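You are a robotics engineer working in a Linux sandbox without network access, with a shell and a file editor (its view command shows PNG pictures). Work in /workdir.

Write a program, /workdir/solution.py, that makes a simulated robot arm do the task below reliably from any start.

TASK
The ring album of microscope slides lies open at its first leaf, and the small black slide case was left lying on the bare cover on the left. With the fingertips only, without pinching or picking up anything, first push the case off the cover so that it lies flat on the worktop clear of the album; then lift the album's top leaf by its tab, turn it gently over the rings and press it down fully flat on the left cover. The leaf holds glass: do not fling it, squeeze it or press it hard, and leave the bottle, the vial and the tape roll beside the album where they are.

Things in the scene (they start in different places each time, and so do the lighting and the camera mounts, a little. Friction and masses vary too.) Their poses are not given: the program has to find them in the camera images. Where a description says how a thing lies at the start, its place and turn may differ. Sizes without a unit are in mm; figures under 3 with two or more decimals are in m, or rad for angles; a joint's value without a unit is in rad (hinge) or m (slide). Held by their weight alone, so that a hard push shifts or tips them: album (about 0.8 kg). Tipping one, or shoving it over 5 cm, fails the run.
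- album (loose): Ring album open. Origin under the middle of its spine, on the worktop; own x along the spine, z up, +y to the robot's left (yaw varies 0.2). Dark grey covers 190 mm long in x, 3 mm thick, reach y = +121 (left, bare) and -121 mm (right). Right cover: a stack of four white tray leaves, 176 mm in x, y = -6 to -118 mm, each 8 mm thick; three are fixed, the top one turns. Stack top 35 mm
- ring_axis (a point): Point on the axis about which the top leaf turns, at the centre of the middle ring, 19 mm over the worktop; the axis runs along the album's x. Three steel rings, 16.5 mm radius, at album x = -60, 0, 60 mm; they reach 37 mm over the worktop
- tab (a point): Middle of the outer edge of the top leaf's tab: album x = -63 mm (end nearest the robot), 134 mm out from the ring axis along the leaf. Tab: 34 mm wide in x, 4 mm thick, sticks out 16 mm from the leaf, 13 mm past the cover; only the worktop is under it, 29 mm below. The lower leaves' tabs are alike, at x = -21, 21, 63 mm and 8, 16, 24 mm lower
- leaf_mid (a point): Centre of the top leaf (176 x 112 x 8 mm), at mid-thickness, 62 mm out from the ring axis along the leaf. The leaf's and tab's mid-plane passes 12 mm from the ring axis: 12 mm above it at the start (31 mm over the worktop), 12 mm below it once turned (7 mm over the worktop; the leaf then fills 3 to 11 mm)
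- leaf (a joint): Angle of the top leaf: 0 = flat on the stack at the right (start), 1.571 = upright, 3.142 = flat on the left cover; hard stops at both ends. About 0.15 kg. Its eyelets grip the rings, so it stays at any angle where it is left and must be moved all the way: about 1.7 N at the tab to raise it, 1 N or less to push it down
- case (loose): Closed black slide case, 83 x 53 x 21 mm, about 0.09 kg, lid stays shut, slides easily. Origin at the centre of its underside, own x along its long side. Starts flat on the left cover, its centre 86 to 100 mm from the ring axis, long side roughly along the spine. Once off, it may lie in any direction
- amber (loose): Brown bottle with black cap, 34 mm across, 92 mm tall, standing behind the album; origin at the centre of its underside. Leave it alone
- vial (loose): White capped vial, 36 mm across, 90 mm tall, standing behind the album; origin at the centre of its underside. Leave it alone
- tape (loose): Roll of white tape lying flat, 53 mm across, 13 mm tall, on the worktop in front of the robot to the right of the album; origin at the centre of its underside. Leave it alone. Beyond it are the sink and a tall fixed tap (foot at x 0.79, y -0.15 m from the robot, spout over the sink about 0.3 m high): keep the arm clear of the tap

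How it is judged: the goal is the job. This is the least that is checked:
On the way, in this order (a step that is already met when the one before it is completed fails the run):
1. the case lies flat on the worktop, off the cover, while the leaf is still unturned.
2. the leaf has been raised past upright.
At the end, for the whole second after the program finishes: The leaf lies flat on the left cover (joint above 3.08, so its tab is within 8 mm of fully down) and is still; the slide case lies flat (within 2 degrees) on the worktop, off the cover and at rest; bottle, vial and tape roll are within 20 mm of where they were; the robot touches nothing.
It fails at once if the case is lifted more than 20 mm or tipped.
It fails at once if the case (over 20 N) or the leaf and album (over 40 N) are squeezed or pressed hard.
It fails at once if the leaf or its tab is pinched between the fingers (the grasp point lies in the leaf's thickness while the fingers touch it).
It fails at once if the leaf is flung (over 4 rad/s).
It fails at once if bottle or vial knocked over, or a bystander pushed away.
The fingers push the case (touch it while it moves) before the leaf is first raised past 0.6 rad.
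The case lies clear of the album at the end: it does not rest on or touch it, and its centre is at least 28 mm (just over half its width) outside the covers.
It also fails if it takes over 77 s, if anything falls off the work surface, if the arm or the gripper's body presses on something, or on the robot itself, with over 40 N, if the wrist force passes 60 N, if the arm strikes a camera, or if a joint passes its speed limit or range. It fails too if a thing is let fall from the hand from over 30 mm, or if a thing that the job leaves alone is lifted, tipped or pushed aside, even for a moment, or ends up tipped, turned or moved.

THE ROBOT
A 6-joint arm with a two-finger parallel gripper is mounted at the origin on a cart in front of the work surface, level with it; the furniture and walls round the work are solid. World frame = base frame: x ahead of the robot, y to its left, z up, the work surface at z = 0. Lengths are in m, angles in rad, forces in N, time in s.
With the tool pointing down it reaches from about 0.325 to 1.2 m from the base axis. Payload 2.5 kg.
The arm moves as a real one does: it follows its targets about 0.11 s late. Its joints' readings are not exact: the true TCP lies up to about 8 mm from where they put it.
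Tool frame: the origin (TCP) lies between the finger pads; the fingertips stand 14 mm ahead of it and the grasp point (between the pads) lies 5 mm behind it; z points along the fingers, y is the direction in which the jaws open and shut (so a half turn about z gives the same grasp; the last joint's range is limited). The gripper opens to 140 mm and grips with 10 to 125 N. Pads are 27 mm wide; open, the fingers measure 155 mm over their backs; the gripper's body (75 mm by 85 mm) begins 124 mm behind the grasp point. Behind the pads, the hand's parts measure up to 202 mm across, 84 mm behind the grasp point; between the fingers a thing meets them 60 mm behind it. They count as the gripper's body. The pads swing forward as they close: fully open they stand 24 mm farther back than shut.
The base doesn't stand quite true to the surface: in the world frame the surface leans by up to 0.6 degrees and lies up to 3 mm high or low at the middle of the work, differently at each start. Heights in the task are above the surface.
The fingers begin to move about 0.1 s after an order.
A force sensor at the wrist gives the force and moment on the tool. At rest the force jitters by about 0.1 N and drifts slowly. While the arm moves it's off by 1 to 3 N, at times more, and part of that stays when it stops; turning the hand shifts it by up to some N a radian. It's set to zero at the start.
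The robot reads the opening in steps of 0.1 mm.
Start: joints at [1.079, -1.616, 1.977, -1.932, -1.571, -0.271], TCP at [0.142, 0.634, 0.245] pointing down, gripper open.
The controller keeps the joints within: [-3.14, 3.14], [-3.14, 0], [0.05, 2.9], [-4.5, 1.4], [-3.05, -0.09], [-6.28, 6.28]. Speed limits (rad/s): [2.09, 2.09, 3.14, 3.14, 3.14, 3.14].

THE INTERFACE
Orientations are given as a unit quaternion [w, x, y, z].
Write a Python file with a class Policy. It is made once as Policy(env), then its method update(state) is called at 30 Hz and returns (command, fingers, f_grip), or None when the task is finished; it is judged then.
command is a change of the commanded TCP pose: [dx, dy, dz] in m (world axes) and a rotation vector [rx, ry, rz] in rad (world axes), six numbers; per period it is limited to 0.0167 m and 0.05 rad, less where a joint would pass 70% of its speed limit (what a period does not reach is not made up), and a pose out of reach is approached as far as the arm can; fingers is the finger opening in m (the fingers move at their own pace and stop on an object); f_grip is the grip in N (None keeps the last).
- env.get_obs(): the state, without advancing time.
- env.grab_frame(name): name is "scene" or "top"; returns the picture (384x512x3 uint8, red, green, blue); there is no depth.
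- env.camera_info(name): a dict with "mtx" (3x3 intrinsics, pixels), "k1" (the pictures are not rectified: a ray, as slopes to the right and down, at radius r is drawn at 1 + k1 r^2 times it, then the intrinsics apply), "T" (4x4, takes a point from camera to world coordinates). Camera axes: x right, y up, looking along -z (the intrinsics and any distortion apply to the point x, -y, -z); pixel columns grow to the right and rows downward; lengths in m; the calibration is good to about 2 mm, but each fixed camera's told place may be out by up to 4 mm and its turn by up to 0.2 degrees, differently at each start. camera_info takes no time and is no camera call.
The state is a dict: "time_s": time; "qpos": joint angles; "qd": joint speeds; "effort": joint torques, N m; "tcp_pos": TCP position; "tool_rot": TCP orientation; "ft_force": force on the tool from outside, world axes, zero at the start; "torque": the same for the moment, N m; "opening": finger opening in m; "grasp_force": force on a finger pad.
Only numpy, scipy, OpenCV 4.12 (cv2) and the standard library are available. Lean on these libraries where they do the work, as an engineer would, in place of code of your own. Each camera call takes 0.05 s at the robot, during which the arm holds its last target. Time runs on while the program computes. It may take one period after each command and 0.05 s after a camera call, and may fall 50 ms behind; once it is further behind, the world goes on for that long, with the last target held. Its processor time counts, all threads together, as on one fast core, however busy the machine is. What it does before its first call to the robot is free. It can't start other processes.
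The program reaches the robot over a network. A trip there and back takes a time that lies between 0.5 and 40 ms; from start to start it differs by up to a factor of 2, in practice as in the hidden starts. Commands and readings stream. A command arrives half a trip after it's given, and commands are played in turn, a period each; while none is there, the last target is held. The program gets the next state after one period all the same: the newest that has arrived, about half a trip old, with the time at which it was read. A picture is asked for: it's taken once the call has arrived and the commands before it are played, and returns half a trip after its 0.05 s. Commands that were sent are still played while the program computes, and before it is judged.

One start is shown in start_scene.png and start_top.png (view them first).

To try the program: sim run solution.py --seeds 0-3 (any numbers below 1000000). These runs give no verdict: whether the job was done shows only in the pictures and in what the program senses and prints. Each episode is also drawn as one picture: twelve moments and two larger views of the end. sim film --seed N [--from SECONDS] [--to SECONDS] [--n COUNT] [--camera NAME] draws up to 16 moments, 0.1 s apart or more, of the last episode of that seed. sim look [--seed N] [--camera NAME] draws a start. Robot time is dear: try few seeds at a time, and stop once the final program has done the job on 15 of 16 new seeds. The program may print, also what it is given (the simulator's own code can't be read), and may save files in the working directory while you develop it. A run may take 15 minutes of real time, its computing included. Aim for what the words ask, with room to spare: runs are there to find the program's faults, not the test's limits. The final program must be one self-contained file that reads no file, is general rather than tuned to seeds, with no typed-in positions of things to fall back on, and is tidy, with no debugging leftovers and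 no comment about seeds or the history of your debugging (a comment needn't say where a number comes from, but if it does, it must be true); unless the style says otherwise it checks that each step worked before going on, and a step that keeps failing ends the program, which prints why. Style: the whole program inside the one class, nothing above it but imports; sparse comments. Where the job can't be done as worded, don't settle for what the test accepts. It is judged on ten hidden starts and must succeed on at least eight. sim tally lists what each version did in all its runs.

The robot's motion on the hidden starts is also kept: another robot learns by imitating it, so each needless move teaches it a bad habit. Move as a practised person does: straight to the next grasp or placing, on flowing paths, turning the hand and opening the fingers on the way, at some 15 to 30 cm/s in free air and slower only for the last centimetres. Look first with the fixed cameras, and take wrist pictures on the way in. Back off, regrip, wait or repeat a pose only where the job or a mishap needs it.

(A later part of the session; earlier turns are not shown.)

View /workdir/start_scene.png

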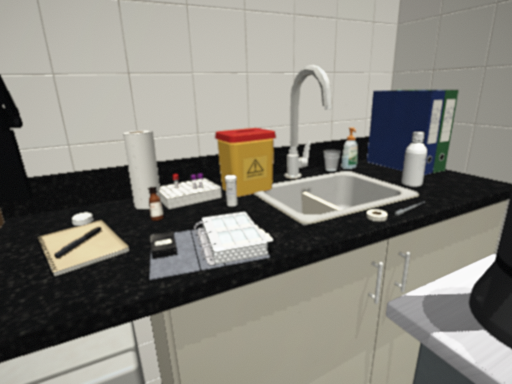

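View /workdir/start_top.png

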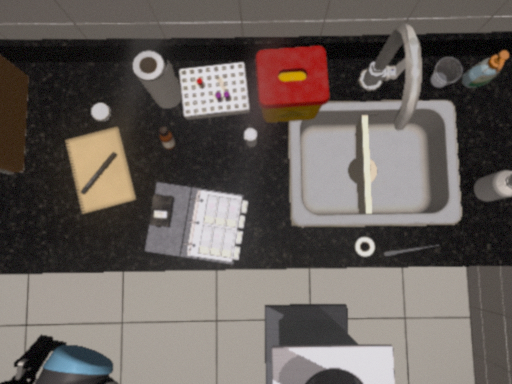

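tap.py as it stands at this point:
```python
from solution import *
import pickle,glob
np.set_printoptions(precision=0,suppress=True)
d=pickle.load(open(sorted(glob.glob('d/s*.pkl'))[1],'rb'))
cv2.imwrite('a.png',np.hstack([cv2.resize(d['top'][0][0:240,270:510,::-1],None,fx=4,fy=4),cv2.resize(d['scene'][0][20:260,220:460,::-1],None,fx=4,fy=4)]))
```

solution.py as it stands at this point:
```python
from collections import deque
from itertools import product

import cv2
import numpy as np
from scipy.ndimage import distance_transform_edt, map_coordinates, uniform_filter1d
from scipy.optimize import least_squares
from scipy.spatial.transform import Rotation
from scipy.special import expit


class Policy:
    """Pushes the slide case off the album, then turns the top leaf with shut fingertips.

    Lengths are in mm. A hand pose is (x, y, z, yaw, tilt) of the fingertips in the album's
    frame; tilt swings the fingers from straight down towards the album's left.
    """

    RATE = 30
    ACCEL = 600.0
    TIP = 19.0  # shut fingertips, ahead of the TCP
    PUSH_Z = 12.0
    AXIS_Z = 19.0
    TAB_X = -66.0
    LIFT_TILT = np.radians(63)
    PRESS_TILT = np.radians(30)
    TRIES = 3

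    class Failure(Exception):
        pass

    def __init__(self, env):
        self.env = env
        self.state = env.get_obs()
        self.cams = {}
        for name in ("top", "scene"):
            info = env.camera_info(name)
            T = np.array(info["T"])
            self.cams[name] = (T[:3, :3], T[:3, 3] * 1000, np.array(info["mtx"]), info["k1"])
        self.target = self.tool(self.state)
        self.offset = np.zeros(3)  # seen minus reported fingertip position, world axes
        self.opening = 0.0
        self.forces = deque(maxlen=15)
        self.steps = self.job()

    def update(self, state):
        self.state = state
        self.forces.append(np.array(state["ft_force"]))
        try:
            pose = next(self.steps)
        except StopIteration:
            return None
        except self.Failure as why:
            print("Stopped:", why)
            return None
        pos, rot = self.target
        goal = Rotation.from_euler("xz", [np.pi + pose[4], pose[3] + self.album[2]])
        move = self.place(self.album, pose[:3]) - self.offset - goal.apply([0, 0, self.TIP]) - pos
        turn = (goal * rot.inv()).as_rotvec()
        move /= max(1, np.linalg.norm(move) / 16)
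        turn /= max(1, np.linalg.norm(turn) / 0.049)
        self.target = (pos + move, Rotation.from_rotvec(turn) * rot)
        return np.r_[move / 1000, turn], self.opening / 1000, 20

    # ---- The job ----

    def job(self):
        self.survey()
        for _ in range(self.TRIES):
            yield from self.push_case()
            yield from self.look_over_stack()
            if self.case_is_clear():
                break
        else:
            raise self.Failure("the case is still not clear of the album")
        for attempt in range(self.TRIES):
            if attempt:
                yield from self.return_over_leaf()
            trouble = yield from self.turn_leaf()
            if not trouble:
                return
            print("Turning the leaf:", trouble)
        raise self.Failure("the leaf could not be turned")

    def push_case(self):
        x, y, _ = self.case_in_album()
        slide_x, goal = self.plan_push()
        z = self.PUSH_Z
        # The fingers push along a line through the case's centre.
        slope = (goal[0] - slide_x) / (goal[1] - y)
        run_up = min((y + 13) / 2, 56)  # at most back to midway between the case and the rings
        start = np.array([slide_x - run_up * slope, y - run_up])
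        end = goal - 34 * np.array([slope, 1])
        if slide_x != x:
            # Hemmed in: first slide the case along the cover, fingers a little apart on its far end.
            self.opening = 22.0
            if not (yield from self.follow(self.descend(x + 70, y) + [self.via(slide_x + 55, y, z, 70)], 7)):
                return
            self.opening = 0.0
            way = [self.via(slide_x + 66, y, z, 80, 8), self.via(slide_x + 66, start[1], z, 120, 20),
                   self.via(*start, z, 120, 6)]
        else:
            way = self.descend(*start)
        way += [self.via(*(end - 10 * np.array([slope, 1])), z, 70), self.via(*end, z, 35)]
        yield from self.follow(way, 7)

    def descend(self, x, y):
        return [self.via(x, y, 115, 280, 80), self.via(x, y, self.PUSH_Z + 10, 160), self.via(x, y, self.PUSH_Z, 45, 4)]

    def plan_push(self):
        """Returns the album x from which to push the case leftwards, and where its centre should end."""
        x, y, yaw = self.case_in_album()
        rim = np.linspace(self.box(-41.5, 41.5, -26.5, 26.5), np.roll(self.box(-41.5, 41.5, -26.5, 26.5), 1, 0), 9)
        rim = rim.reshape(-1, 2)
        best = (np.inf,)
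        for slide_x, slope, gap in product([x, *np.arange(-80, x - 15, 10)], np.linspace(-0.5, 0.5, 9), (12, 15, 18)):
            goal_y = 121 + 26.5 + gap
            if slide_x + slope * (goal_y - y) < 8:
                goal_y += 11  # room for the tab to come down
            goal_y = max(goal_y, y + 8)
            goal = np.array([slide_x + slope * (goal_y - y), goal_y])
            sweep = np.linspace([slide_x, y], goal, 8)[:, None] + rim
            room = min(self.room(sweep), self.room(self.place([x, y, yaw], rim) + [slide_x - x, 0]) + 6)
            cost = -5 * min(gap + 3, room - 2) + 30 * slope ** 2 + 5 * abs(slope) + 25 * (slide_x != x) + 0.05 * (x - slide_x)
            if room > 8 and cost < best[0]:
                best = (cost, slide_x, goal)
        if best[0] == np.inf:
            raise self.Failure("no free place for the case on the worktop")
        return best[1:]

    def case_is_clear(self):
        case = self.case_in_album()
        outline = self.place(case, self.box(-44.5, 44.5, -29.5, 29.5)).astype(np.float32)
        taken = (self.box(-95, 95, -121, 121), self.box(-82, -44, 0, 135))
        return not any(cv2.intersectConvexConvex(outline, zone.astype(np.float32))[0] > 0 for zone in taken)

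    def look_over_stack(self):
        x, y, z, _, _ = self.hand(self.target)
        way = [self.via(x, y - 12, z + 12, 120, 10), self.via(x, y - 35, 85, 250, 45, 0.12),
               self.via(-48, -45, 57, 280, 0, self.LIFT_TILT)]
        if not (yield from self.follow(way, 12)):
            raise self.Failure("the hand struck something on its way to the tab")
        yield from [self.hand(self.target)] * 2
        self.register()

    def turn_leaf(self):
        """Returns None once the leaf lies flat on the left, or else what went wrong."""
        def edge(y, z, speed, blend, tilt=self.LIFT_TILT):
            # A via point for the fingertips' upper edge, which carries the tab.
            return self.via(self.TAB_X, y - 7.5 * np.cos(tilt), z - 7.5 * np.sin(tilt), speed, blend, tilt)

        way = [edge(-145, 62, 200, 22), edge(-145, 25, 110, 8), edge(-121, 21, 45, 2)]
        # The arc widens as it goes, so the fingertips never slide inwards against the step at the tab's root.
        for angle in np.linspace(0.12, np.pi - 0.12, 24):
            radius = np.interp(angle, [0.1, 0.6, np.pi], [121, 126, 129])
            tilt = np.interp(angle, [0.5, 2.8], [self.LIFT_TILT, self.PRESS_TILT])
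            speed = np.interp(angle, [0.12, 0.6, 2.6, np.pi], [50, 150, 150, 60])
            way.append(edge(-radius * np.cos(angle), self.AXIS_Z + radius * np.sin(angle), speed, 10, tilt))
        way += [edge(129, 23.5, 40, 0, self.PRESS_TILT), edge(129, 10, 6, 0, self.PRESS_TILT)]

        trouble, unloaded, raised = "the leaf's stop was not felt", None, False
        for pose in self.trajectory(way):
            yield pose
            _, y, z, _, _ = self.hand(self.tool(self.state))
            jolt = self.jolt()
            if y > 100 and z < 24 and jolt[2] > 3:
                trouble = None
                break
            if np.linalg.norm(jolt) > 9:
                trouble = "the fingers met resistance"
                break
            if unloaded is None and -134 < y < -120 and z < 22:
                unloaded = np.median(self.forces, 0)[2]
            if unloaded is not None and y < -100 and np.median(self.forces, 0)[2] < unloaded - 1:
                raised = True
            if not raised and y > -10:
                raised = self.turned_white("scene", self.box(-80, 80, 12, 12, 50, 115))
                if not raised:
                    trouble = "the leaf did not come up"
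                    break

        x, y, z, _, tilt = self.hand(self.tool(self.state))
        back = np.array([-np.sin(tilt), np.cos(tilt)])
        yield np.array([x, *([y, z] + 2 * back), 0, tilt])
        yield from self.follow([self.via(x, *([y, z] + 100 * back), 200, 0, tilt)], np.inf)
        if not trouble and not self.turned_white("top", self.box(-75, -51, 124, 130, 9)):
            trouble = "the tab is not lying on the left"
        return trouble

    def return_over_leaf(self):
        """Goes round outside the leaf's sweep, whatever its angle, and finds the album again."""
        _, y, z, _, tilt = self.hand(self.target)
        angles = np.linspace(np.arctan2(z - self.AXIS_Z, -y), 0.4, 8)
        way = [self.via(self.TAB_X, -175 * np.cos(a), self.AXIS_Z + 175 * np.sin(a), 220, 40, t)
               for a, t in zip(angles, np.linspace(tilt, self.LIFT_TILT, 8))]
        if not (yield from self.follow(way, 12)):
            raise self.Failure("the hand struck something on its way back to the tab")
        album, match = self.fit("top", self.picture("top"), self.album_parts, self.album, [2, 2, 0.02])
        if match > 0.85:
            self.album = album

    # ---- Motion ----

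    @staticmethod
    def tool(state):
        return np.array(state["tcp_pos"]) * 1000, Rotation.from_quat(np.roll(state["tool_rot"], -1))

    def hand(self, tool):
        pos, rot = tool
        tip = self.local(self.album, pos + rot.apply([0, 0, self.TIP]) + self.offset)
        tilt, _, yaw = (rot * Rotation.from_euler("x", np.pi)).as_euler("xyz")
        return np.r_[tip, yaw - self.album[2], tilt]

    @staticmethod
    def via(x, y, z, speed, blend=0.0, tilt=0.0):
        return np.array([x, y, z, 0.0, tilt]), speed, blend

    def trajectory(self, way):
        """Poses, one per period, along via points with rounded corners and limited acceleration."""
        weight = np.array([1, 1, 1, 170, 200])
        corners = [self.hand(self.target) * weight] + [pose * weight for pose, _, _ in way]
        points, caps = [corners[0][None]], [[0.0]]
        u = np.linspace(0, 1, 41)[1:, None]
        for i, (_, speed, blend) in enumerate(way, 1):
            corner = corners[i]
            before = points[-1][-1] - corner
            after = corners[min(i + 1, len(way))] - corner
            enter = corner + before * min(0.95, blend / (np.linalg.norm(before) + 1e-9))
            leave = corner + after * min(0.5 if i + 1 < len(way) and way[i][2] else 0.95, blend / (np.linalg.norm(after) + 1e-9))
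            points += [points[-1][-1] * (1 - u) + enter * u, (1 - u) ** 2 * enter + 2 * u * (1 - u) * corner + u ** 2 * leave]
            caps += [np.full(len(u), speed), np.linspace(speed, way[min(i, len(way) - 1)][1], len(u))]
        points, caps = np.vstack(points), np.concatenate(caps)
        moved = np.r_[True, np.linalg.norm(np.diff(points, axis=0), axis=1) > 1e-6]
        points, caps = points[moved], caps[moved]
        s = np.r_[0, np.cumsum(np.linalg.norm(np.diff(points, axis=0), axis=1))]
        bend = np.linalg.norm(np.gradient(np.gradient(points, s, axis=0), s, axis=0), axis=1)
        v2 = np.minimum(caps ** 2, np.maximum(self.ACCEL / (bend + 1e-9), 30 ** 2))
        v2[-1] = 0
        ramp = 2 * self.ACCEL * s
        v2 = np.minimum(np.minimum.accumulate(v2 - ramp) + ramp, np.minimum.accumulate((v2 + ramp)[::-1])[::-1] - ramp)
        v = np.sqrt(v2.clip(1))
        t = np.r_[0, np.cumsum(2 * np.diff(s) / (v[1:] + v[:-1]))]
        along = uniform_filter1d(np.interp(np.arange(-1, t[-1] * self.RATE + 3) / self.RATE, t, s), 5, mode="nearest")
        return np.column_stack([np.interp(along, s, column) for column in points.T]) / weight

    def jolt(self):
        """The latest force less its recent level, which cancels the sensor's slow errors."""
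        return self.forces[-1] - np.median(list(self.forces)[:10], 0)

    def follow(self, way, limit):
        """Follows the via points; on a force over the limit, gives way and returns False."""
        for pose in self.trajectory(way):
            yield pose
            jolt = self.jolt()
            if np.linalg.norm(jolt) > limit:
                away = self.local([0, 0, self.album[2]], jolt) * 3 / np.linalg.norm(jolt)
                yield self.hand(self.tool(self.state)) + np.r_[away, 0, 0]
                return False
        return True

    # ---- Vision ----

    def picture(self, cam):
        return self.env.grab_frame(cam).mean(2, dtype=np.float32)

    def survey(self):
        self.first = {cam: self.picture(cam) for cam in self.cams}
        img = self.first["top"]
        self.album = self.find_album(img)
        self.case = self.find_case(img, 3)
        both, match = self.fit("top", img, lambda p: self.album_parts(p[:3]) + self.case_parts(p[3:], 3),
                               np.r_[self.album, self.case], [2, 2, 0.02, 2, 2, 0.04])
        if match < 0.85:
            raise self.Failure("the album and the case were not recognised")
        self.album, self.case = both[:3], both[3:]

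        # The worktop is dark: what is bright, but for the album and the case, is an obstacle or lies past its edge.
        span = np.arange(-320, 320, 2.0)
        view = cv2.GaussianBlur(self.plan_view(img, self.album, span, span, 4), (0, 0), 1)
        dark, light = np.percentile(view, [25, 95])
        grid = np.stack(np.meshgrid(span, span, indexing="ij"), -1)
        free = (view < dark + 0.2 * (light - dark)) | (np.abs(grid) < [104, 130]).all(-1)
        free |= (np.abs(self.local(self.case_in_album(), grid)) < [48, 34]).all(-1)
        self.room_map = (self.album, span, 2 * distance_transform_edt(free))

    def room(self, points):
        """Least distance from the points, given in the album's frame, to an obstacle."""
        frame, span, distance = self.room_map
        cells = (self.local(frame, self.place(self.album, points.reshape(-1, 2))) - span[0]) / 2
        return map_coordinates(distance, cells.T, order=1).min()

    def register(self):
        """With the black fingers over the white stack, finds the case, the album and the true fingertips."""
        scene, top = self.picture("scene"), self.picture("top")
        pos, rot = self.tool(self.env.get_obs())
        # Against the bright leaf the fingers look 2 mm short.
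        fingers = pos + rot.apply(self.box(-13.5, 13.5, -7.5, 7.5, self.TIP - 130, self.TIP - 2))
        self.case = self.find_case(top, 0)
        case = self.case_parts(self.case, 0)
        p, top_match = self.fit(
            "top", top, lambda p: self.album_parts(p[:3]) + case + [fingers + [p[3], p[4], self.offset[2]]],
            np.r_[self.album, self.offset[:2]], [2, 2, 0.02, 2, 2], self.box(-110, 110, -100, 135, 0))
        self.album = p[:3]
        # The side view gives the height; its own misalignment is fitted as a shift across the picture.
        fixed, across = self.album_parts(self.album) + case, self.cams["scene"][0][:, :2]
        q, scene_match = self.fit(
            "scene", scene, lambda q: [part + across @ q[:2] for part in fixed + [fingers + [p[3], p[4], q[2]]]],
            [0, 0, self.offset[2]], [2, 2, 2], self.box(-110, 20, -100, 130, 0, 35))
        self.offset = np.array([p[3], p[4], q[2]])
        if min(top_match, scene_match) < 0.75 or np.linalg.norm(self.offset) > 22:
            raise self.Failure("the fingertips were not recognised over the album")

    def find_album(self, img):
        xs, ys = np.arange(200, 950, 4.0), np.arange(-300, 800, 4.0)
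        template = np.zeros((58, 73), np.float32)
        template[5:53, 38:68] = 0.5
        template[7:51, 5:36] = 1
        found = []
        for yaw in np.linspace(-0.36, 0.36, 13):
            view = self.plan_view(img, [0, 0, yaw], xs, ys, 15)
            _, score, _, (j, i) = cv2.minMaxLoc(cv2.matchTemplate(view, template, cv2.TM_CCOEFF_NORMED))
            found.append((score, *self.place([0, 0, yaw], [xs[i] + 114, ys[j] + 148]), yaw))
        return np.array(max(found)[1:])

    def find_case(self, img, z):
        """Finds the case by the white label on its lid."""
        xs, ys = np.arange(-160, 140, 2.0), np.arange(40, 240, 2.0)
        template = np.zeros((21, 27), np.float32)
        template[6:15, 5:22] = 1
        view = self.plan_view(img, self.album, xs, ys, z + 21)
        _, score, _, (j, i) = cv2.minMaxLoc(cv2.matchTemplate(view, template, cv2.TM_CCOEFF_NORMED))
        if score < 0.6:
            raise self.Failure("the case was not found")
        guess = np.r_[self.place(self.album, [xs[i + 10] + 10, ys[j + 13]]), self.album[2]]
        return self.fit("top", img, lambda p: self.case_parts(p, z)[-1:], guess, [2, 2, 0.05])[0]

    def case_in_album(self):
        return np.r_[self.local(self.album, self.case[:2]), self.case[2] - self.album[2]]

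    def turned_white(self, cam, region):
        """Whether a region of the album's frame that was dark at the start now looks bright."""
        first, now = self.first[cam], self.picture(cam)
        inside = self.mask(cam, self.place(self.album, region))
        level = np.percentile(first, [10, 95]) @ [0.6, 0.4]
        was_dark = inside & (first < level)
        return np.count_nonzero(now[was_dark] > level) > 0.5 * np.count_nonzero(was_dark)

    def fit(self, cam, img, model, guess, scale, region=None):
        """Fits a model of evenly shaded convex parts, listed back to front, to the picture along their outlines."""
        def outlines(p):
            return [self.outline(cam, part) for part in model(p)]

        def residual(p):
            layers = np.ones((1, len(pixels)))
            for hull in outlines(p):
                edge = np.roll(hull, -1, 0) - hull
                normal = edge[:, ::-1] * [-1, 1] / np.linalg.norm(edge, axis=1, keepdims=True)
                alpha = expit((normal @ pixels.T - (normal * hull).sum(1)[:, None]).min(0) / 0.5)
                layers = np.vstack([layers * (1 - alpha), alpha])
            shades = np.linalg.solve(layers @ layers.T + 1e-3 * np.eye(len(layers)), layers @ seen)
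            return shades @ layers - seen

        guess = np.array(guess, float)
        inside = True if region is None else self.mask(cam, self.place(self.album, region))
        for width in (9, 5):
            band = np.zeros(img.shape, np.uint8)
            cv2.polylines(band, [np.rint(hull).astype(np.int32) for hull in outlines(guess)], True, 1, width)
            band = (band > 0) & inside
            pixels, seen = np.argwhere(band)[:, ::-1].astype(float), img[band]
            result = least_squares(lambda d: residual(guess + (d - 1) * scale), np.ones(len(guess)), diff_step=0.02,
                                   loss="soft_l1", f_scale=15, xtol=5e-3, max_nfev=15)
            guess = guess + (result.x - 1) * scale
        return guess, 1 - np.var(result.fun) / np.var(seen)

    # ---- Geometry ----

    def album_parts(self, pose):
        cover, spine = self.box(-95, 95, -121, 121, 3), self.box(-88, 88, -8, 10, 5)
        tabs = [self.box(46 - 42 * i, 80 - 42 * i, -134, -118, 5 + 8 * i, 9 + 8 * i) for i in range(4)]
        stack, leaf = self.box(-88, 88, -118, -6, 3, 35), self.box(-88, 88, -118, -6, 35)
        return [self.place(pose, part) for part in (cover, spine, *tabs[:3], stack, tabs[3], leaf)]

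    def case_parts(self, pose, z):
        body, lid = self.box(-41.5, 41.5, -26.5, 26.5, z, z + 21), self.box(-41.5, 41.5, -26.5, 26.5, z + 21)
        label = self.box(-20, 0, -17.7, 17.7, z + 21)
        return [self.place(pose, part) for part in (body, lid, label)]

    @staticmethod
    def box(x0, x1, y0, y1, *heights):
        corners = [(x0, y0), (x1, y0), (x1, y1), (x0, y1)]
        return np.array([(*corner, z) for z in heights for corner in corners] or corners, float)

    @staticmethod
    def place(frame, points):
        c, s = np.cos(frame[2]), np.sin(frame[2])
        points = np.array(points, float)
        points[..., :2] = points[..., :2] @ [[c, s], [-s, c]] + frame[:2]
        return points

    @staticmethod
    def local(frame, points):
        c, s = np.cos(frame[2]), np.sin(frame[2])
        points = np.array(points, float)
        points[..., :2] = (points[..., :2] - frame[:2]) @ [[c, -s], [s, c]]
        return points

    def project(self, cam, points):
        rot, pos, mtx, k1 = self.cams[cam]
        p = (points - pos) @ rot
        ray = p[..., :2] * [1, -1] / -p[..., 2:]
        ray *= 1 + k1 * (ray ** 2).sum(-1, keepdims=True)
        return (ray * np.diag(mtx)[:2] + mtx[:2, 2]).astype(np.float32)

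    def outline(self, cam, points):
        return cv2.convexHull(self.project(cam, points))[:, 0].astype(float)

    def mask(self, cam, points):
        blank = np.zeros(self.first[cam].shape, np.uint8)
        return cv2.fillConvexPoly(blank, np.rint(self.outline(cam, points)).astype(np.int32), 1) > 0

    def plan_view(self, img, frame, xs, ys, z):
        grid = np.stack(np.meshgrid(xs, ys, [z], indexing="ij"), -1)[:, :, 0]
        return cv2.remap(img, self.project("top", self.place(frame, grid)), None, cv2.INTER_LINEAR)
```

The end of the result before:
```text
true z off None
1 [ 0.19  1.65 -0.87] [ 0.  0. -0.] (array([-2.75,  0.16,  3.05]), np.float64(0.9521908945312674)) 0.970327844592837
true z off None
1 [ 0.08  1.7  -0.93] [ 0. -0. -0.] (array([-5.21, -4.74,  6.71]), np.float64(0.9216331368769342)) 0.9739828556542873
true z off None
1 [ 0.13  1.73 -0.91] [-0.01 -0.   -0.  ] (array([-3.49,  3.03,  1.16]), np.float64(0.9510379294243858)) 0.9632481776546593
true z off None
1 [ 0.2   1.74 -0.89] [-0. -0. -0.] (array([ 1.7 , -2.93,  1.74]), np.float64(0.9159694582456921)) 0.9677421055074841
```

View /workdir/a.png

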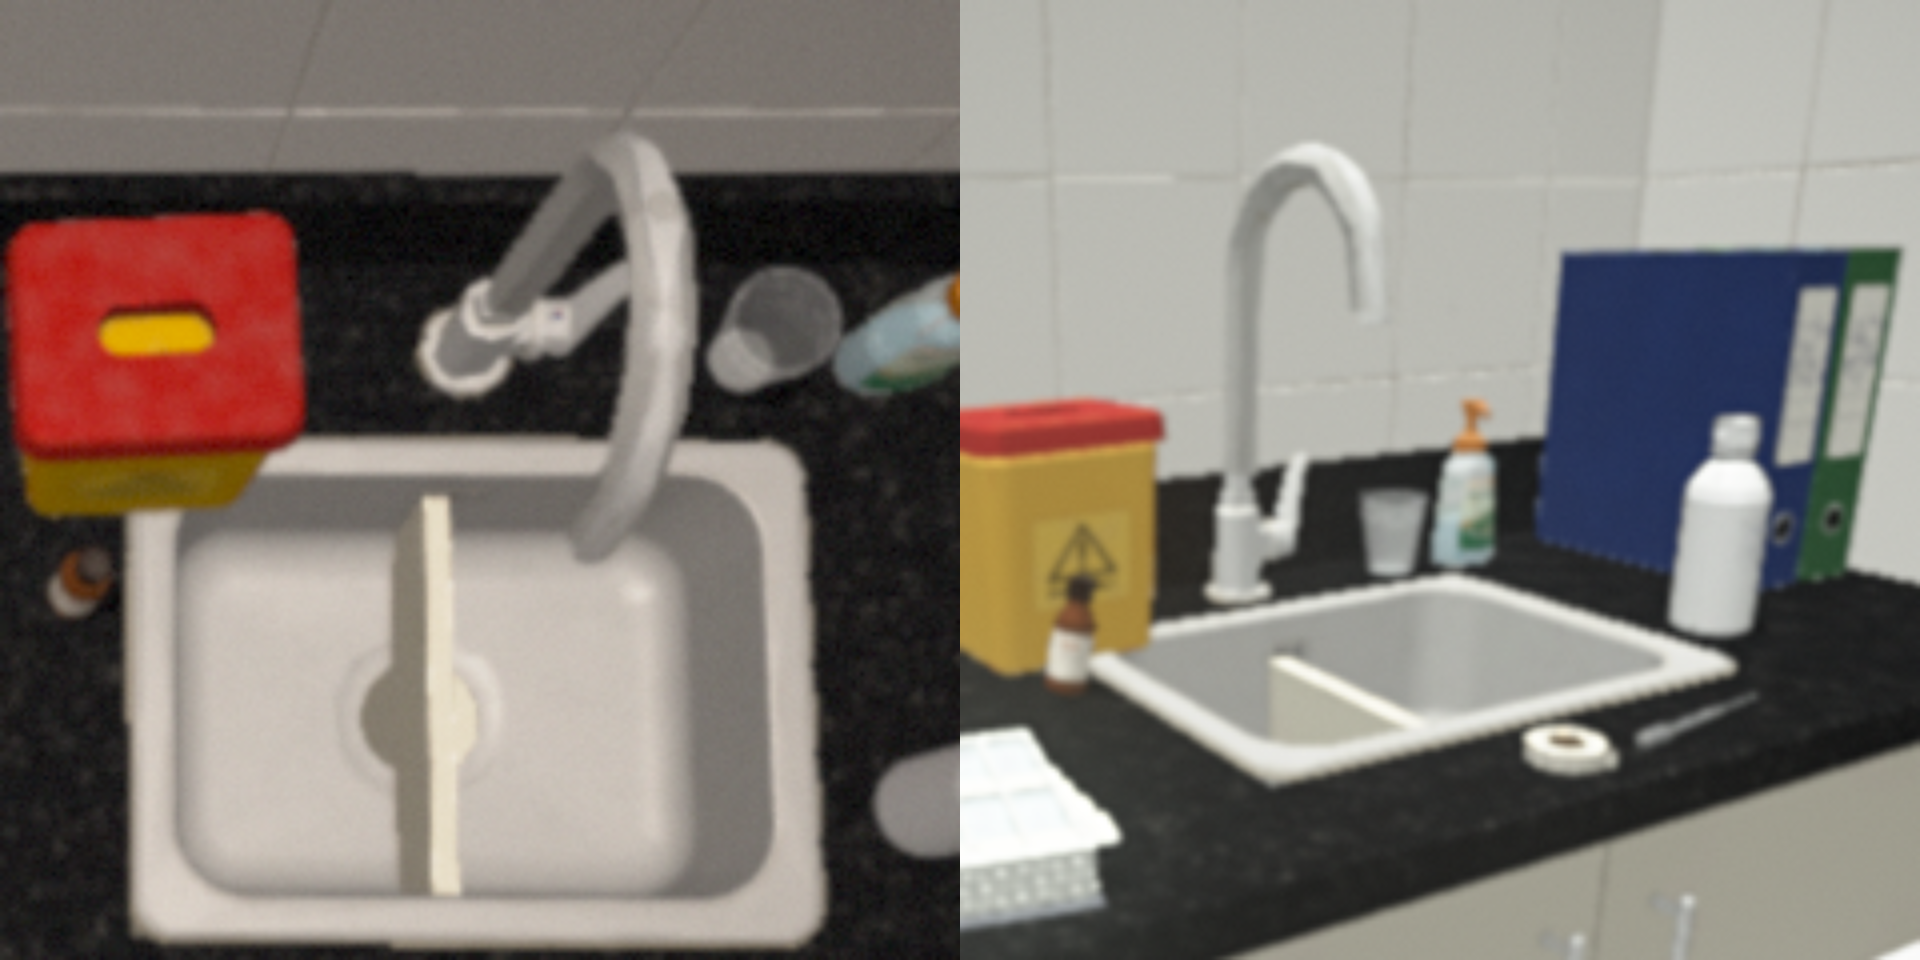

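```bash
cd /workdir; cat >> tap.py <<'E'
class Env:
    def get_obs(s):return d['obs']
    def camera_info(s,n):return d[n][1]
P=Policy(Env())
def tri(a,b):
    r=least_squares(lambda p:np.r_[P.project('top',p)-a,P.project('scene',p)-b],[700.,-100,200],diff_step=1e-3);print(r.x,r.fun);return r.x
sp=tri((418.2,135.5),(321.2,99.5));tri((303,235),(297.5,213.5))
dd=[180.7,0,0,174.15,119.85,116.55];aa=[0,-612.7,-571.55,0,0,0];al=[np.pi/2,0,0,np.pi/2,-np.pi/2,0]
def fk(q):
    T=np.diag([-1.,-1,1,1]);o=[]
    for i in range(6):
        c,s,ca,sa=np.cos(q[i]),np.sin(q[i]),np.cos(al[i]),np.sin(al[i])
        T=T@np.array([[c,-s*ca,s*sa,aa[i]*c],[s,c*ca,-c*sa,aa[i]*s],[0,sa,ca,dd[i]],[0,0,0,1]]);o.append(T)
    return o
q0=d['obs']['qpos'];T=fk(q0)[-1];L=np.linalg.norm(d['obs']['tcp_pos']*1e3-T[:3,3]);print(T[:3,3],L,T[:3,:3].round(2))
spout=np.linspace(sp,sp+[0,0,110],12)
for alb in product((470,580),(250,380),(-.2,0,.2)):
    best=1e9;zmin=1e9;q=q0;Q=[]
    for y,z,t in((-45,57,1.1),(-148,50,1.1),(-148,18,1.1),(-110,90,1.1),(-60,125,1.0),(0,145,.85)):
        R=Rotation.from_euler('xz',[np.pi+t,alb[2]]);p=P.place(np.array(alb),[-66,y,z])-R.apply([0,0,19+L])
        def f(q):
            T=fk(q)[-1];return np.r_[T[:3,3]-p,300*(Rotation.from_matrix(T[:3,:3])*R.inv()).as_rotvec()]
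        q=least_squares(f,q).x;F=fk(q);Q.append(q)
        w3,w2,w1=F[4][:3,3],F[3][:3,3],F[2][:3,3];tz=F[5][:3,2];a5=(w3-w2)/dd[4];n=(w2-w1)/dd[3]
        pts=np.vstack([np.linspace(w3-60*tz,w3+150*tz),np.linspace(w2-60*a5,w3),np.linspace(w1,w2),np.linspace(F[1][:3,3]+40*n,w1+40*n)])
        best=min(best,np.linalg.norm(pts[:,None]-spout,axis=2).min()-55-15);zmin=min(zmin,pts[:,2].min()-50)
    print(alb,round(best),round(zmin),np.round(np.min(Q,0)*100),np.round(np.max(Q,0)*100))
E
python3 tap.py
```

```text
[ 678. -134.  272.] [-0. -0.  0. -0.]
[467.  99.   6.] [ 0.  0. -1.  0.]
[142. 635. 474.] 229.07236454028904 [[ 1. -0.  0.]
 [-0. -1. -0.]
 [ 0.  0. -1.]]
(470, 250, -0.2) 276 65 [-106. -209.  261. -174.  -95. -277.] [ -53. -157.  271. -146.  -76. -206.]
(470, 250, 0) 39 -407 [ 302. -421.  219.   17. -267.  132.] [ 353. -369.  226.   48. -234.  212.]
(470, 250, 0.2) 123 65 [ -75. -181.  232. -158. -103. -283.] [ -46. -131.  242. -144.  -91. -243.]
(470, 380, -0.2) 302 65 [ -80. -201.  266. -234.  -74. -256.] [ -15. -166.  281. -167.  -53. -149.]
(470, 380, 0) 205 65 [ -66. -188.  255. -205.  -79. -261.] [ -17. -148.  264. -165.  -62. -183.]
(470, 380, 0.2) 101 65 [ -54. -178.  241. -184.  -85. -268.] [ -17. -136.  248. -157.  -72. -210.]
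(580, 250, -0.2) 168 65 [ -83. -178.  248. -205.  -76. -258.] [ -40. -141.  256. -168.  -62. -187.]
(580, 250, 0) 94 65 [ -73. -169.  231. -183.  -84. -267.] [ -39. -129.  239. -157.  -72. -213.]
(580, 250, 0.2) 16 65 [ -63. -159.  213. -167.  -92. -275.] [ -37. -119.  224. -145.  -82. -234.]
(580, 380, -0.2) 194 65 [ -59. -168.  250. -252.  -73. -230.] [ -11. -143.  263. -202.  -49. -143.]
(580, 380, 0) 96 65 [ -52. -164.  239. -217.  -73. -247.] [ -13. -133.  246. -179.  -57. -177.]
(580, 380, 0.2) -3 65 [ -44. -157.  222. -191.  -78. -260.] [ -13. -123.  229. -161.  -67. -206.]
```

```bash
cd /workdir; python3 - <<'E'
s=open('solution.py').read()
s=s.replace("""    @staticmethod
    def via(x, y, z, speed, blend=0.0, tilt=0.0):
        return np.array([x, y, z, 0.0, tilt]), speed, blend
""","""    def skew(self):
        \"\"\"Yaw off the album that keeps the tilted hand's wrist away from the tap and from the robot's base.\"\"\"
        return np.clip(self.album[2], -0.13, 0.06) - self.album[2]

    def via(self, x, y, z, speed, blend=0.0, tilt=0.0):
        return np.array([x, y, z, self.skew() * tilt / self.LIFT_TILT, tilt]), speed, blend
""")
s=s.replace("""            return self.via(self.TAB_X, y - 7.5 * np.cos(tilt), z - 7.5 * np.sin(tilt), speed, blend, tilt)
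""","""            y -= 7.5 * np.cos(tilt) + 13.5 * abs(self.skew())
            return self.via(self.TAB_X, y, z - 7.5 * np.sin(tilt), speed, blend, tilt)
""")
s=s.replace("edge(-145, 25, 110, 8), edge(-121, 21, 45, 2)","edge(-144, 26, 110, 8), edge(-121, 22, 45, 2)").replace("edge(-145, 62,","edge(-144, 62,")
s=s.replace("""        x, y, z, _, tilt = self.hand(self.tool(self.state))
        back = np.array([-np.sin(tilt), np.cos(tilt)])
        yield np.array([x, *([y, z] + 2 * back), 0, tilt])
        yield from self.follow([self.via(x, *([y, z] + 100 * back), 200, 0, tilt)], np.inf)
""","""        here = self.hand(self.tool(self.state))
        back = np.array([0, -np.sin(here[4]), np.cos(here[4]), 0, 0])
        yield here + 2 * back
        yield from self.trajectory([(here + 100 * back, 200, 0)])
""")
s=s.replace("""        pos, rot = self.tool(self.env.get_obs())
""","""        pos, rot = self.target = self.tool(self.env.get_obs())
""")
s=s.replace("170, 200])","170, 240])")
open('solution.py','w').write(s)
t=open('tap.py').read()
t=t[:t.index('for alb in product')]+'''
for alb in product((470,580),(250,380),(-.2,.2)):
    P=Policy(Env());P.album=np.array(alb,float);P.case=np.r_[P.place(P.album,[0,95]),alb[2]];P.plan_push=lambda:(0,np.array([0,176.]));P.register=lambda:0;P.turned_white=lambda *a:True
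    def job():
        yield from P.push_case();yield from P.look_over_stack();yield from P.turn_leaf()
    P.steps=job();q=q0;Q=[];best=1e9;st=dict(d['obs'])
    while P.update(st) is not None:
        p,R=P.target;st=dict(st,tcp_pos=p/1e3,tool_rot=np.roll(R.as_quat(),1));p=p-R.apply([0,0,L])
        def f(q):
            T=fk(q)[-1];return np.r_[T[:3,3]-p,300*(Rotation.from_matrix(T[:3,:3])*R.inv()).as_rotvec()]
        q=least_squares(f,q,method='lm').x;F=fk(q);Q.append(q)
        w3,w2,w1=F[4][:3,3],F[3][:3,3],F[2][:3,3];tz=F[5][:3,2];a5=(w3-w2)/dd[4];n=(w2-w1)/dd[3]
        pts=np.vstack([np.linspace(w3-60*tz,w3+150*tz),np.linspace(w2-60*a5,w3),np.linspace(w1,w2),np.linspace(F[1][:3,3]+40*n,w1+40*n)])
        best=min(best,np.linalg.norm(pts[:,None]-spout,axis=2).min()-70)
    print(alb,round(best),np.abs(np.diff(Q,axis=0)).max(0)*3000/[2.09,2.09,3.14,3.14,3.14,3.14],np.max(Q,0)[2].round(2))
'''
open('tap.py','w').write(t)
E
python3 tap.py
```

```text
[ 678. -134.  272.] [-0. -0.  0. -0.]
[467.  99.   6.] [ 0.  0. -1.  0.]
[142. 635. 474.] 229.07236454028904 [[ 1. -0.  0.]
 [-0. -1. -0.]
 [ 0.  0. -1.]]
(470, 250, -0.2) 229 [54. 28. 19. 41. 33. 59.] 2.65
(470, 250, 0.2) 146 [49. 24. 11. 28. 28. 43.] 2.59
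(470, 380, -0.2) 261 [49. 27. 24. 37. 35. 55.] 2.76
(470, 380, 0.2) 152 [44. 22. 18. 29. 31. 45.] 2.55
(580, 250, -0.2) 122 [41. 21. 19. 33. 32. 49.] 2.49
(580, 250, 0.2) 37 [40. 18. 10. 27. 29. 37.] 2.41
(580, 380, -0.2) 158 [37. 20. 23. 27. 34. 40.] 2.59
(580, 380, 0.2) 43 [36. 17. 16. 24. 31. 37.] 2.37
```

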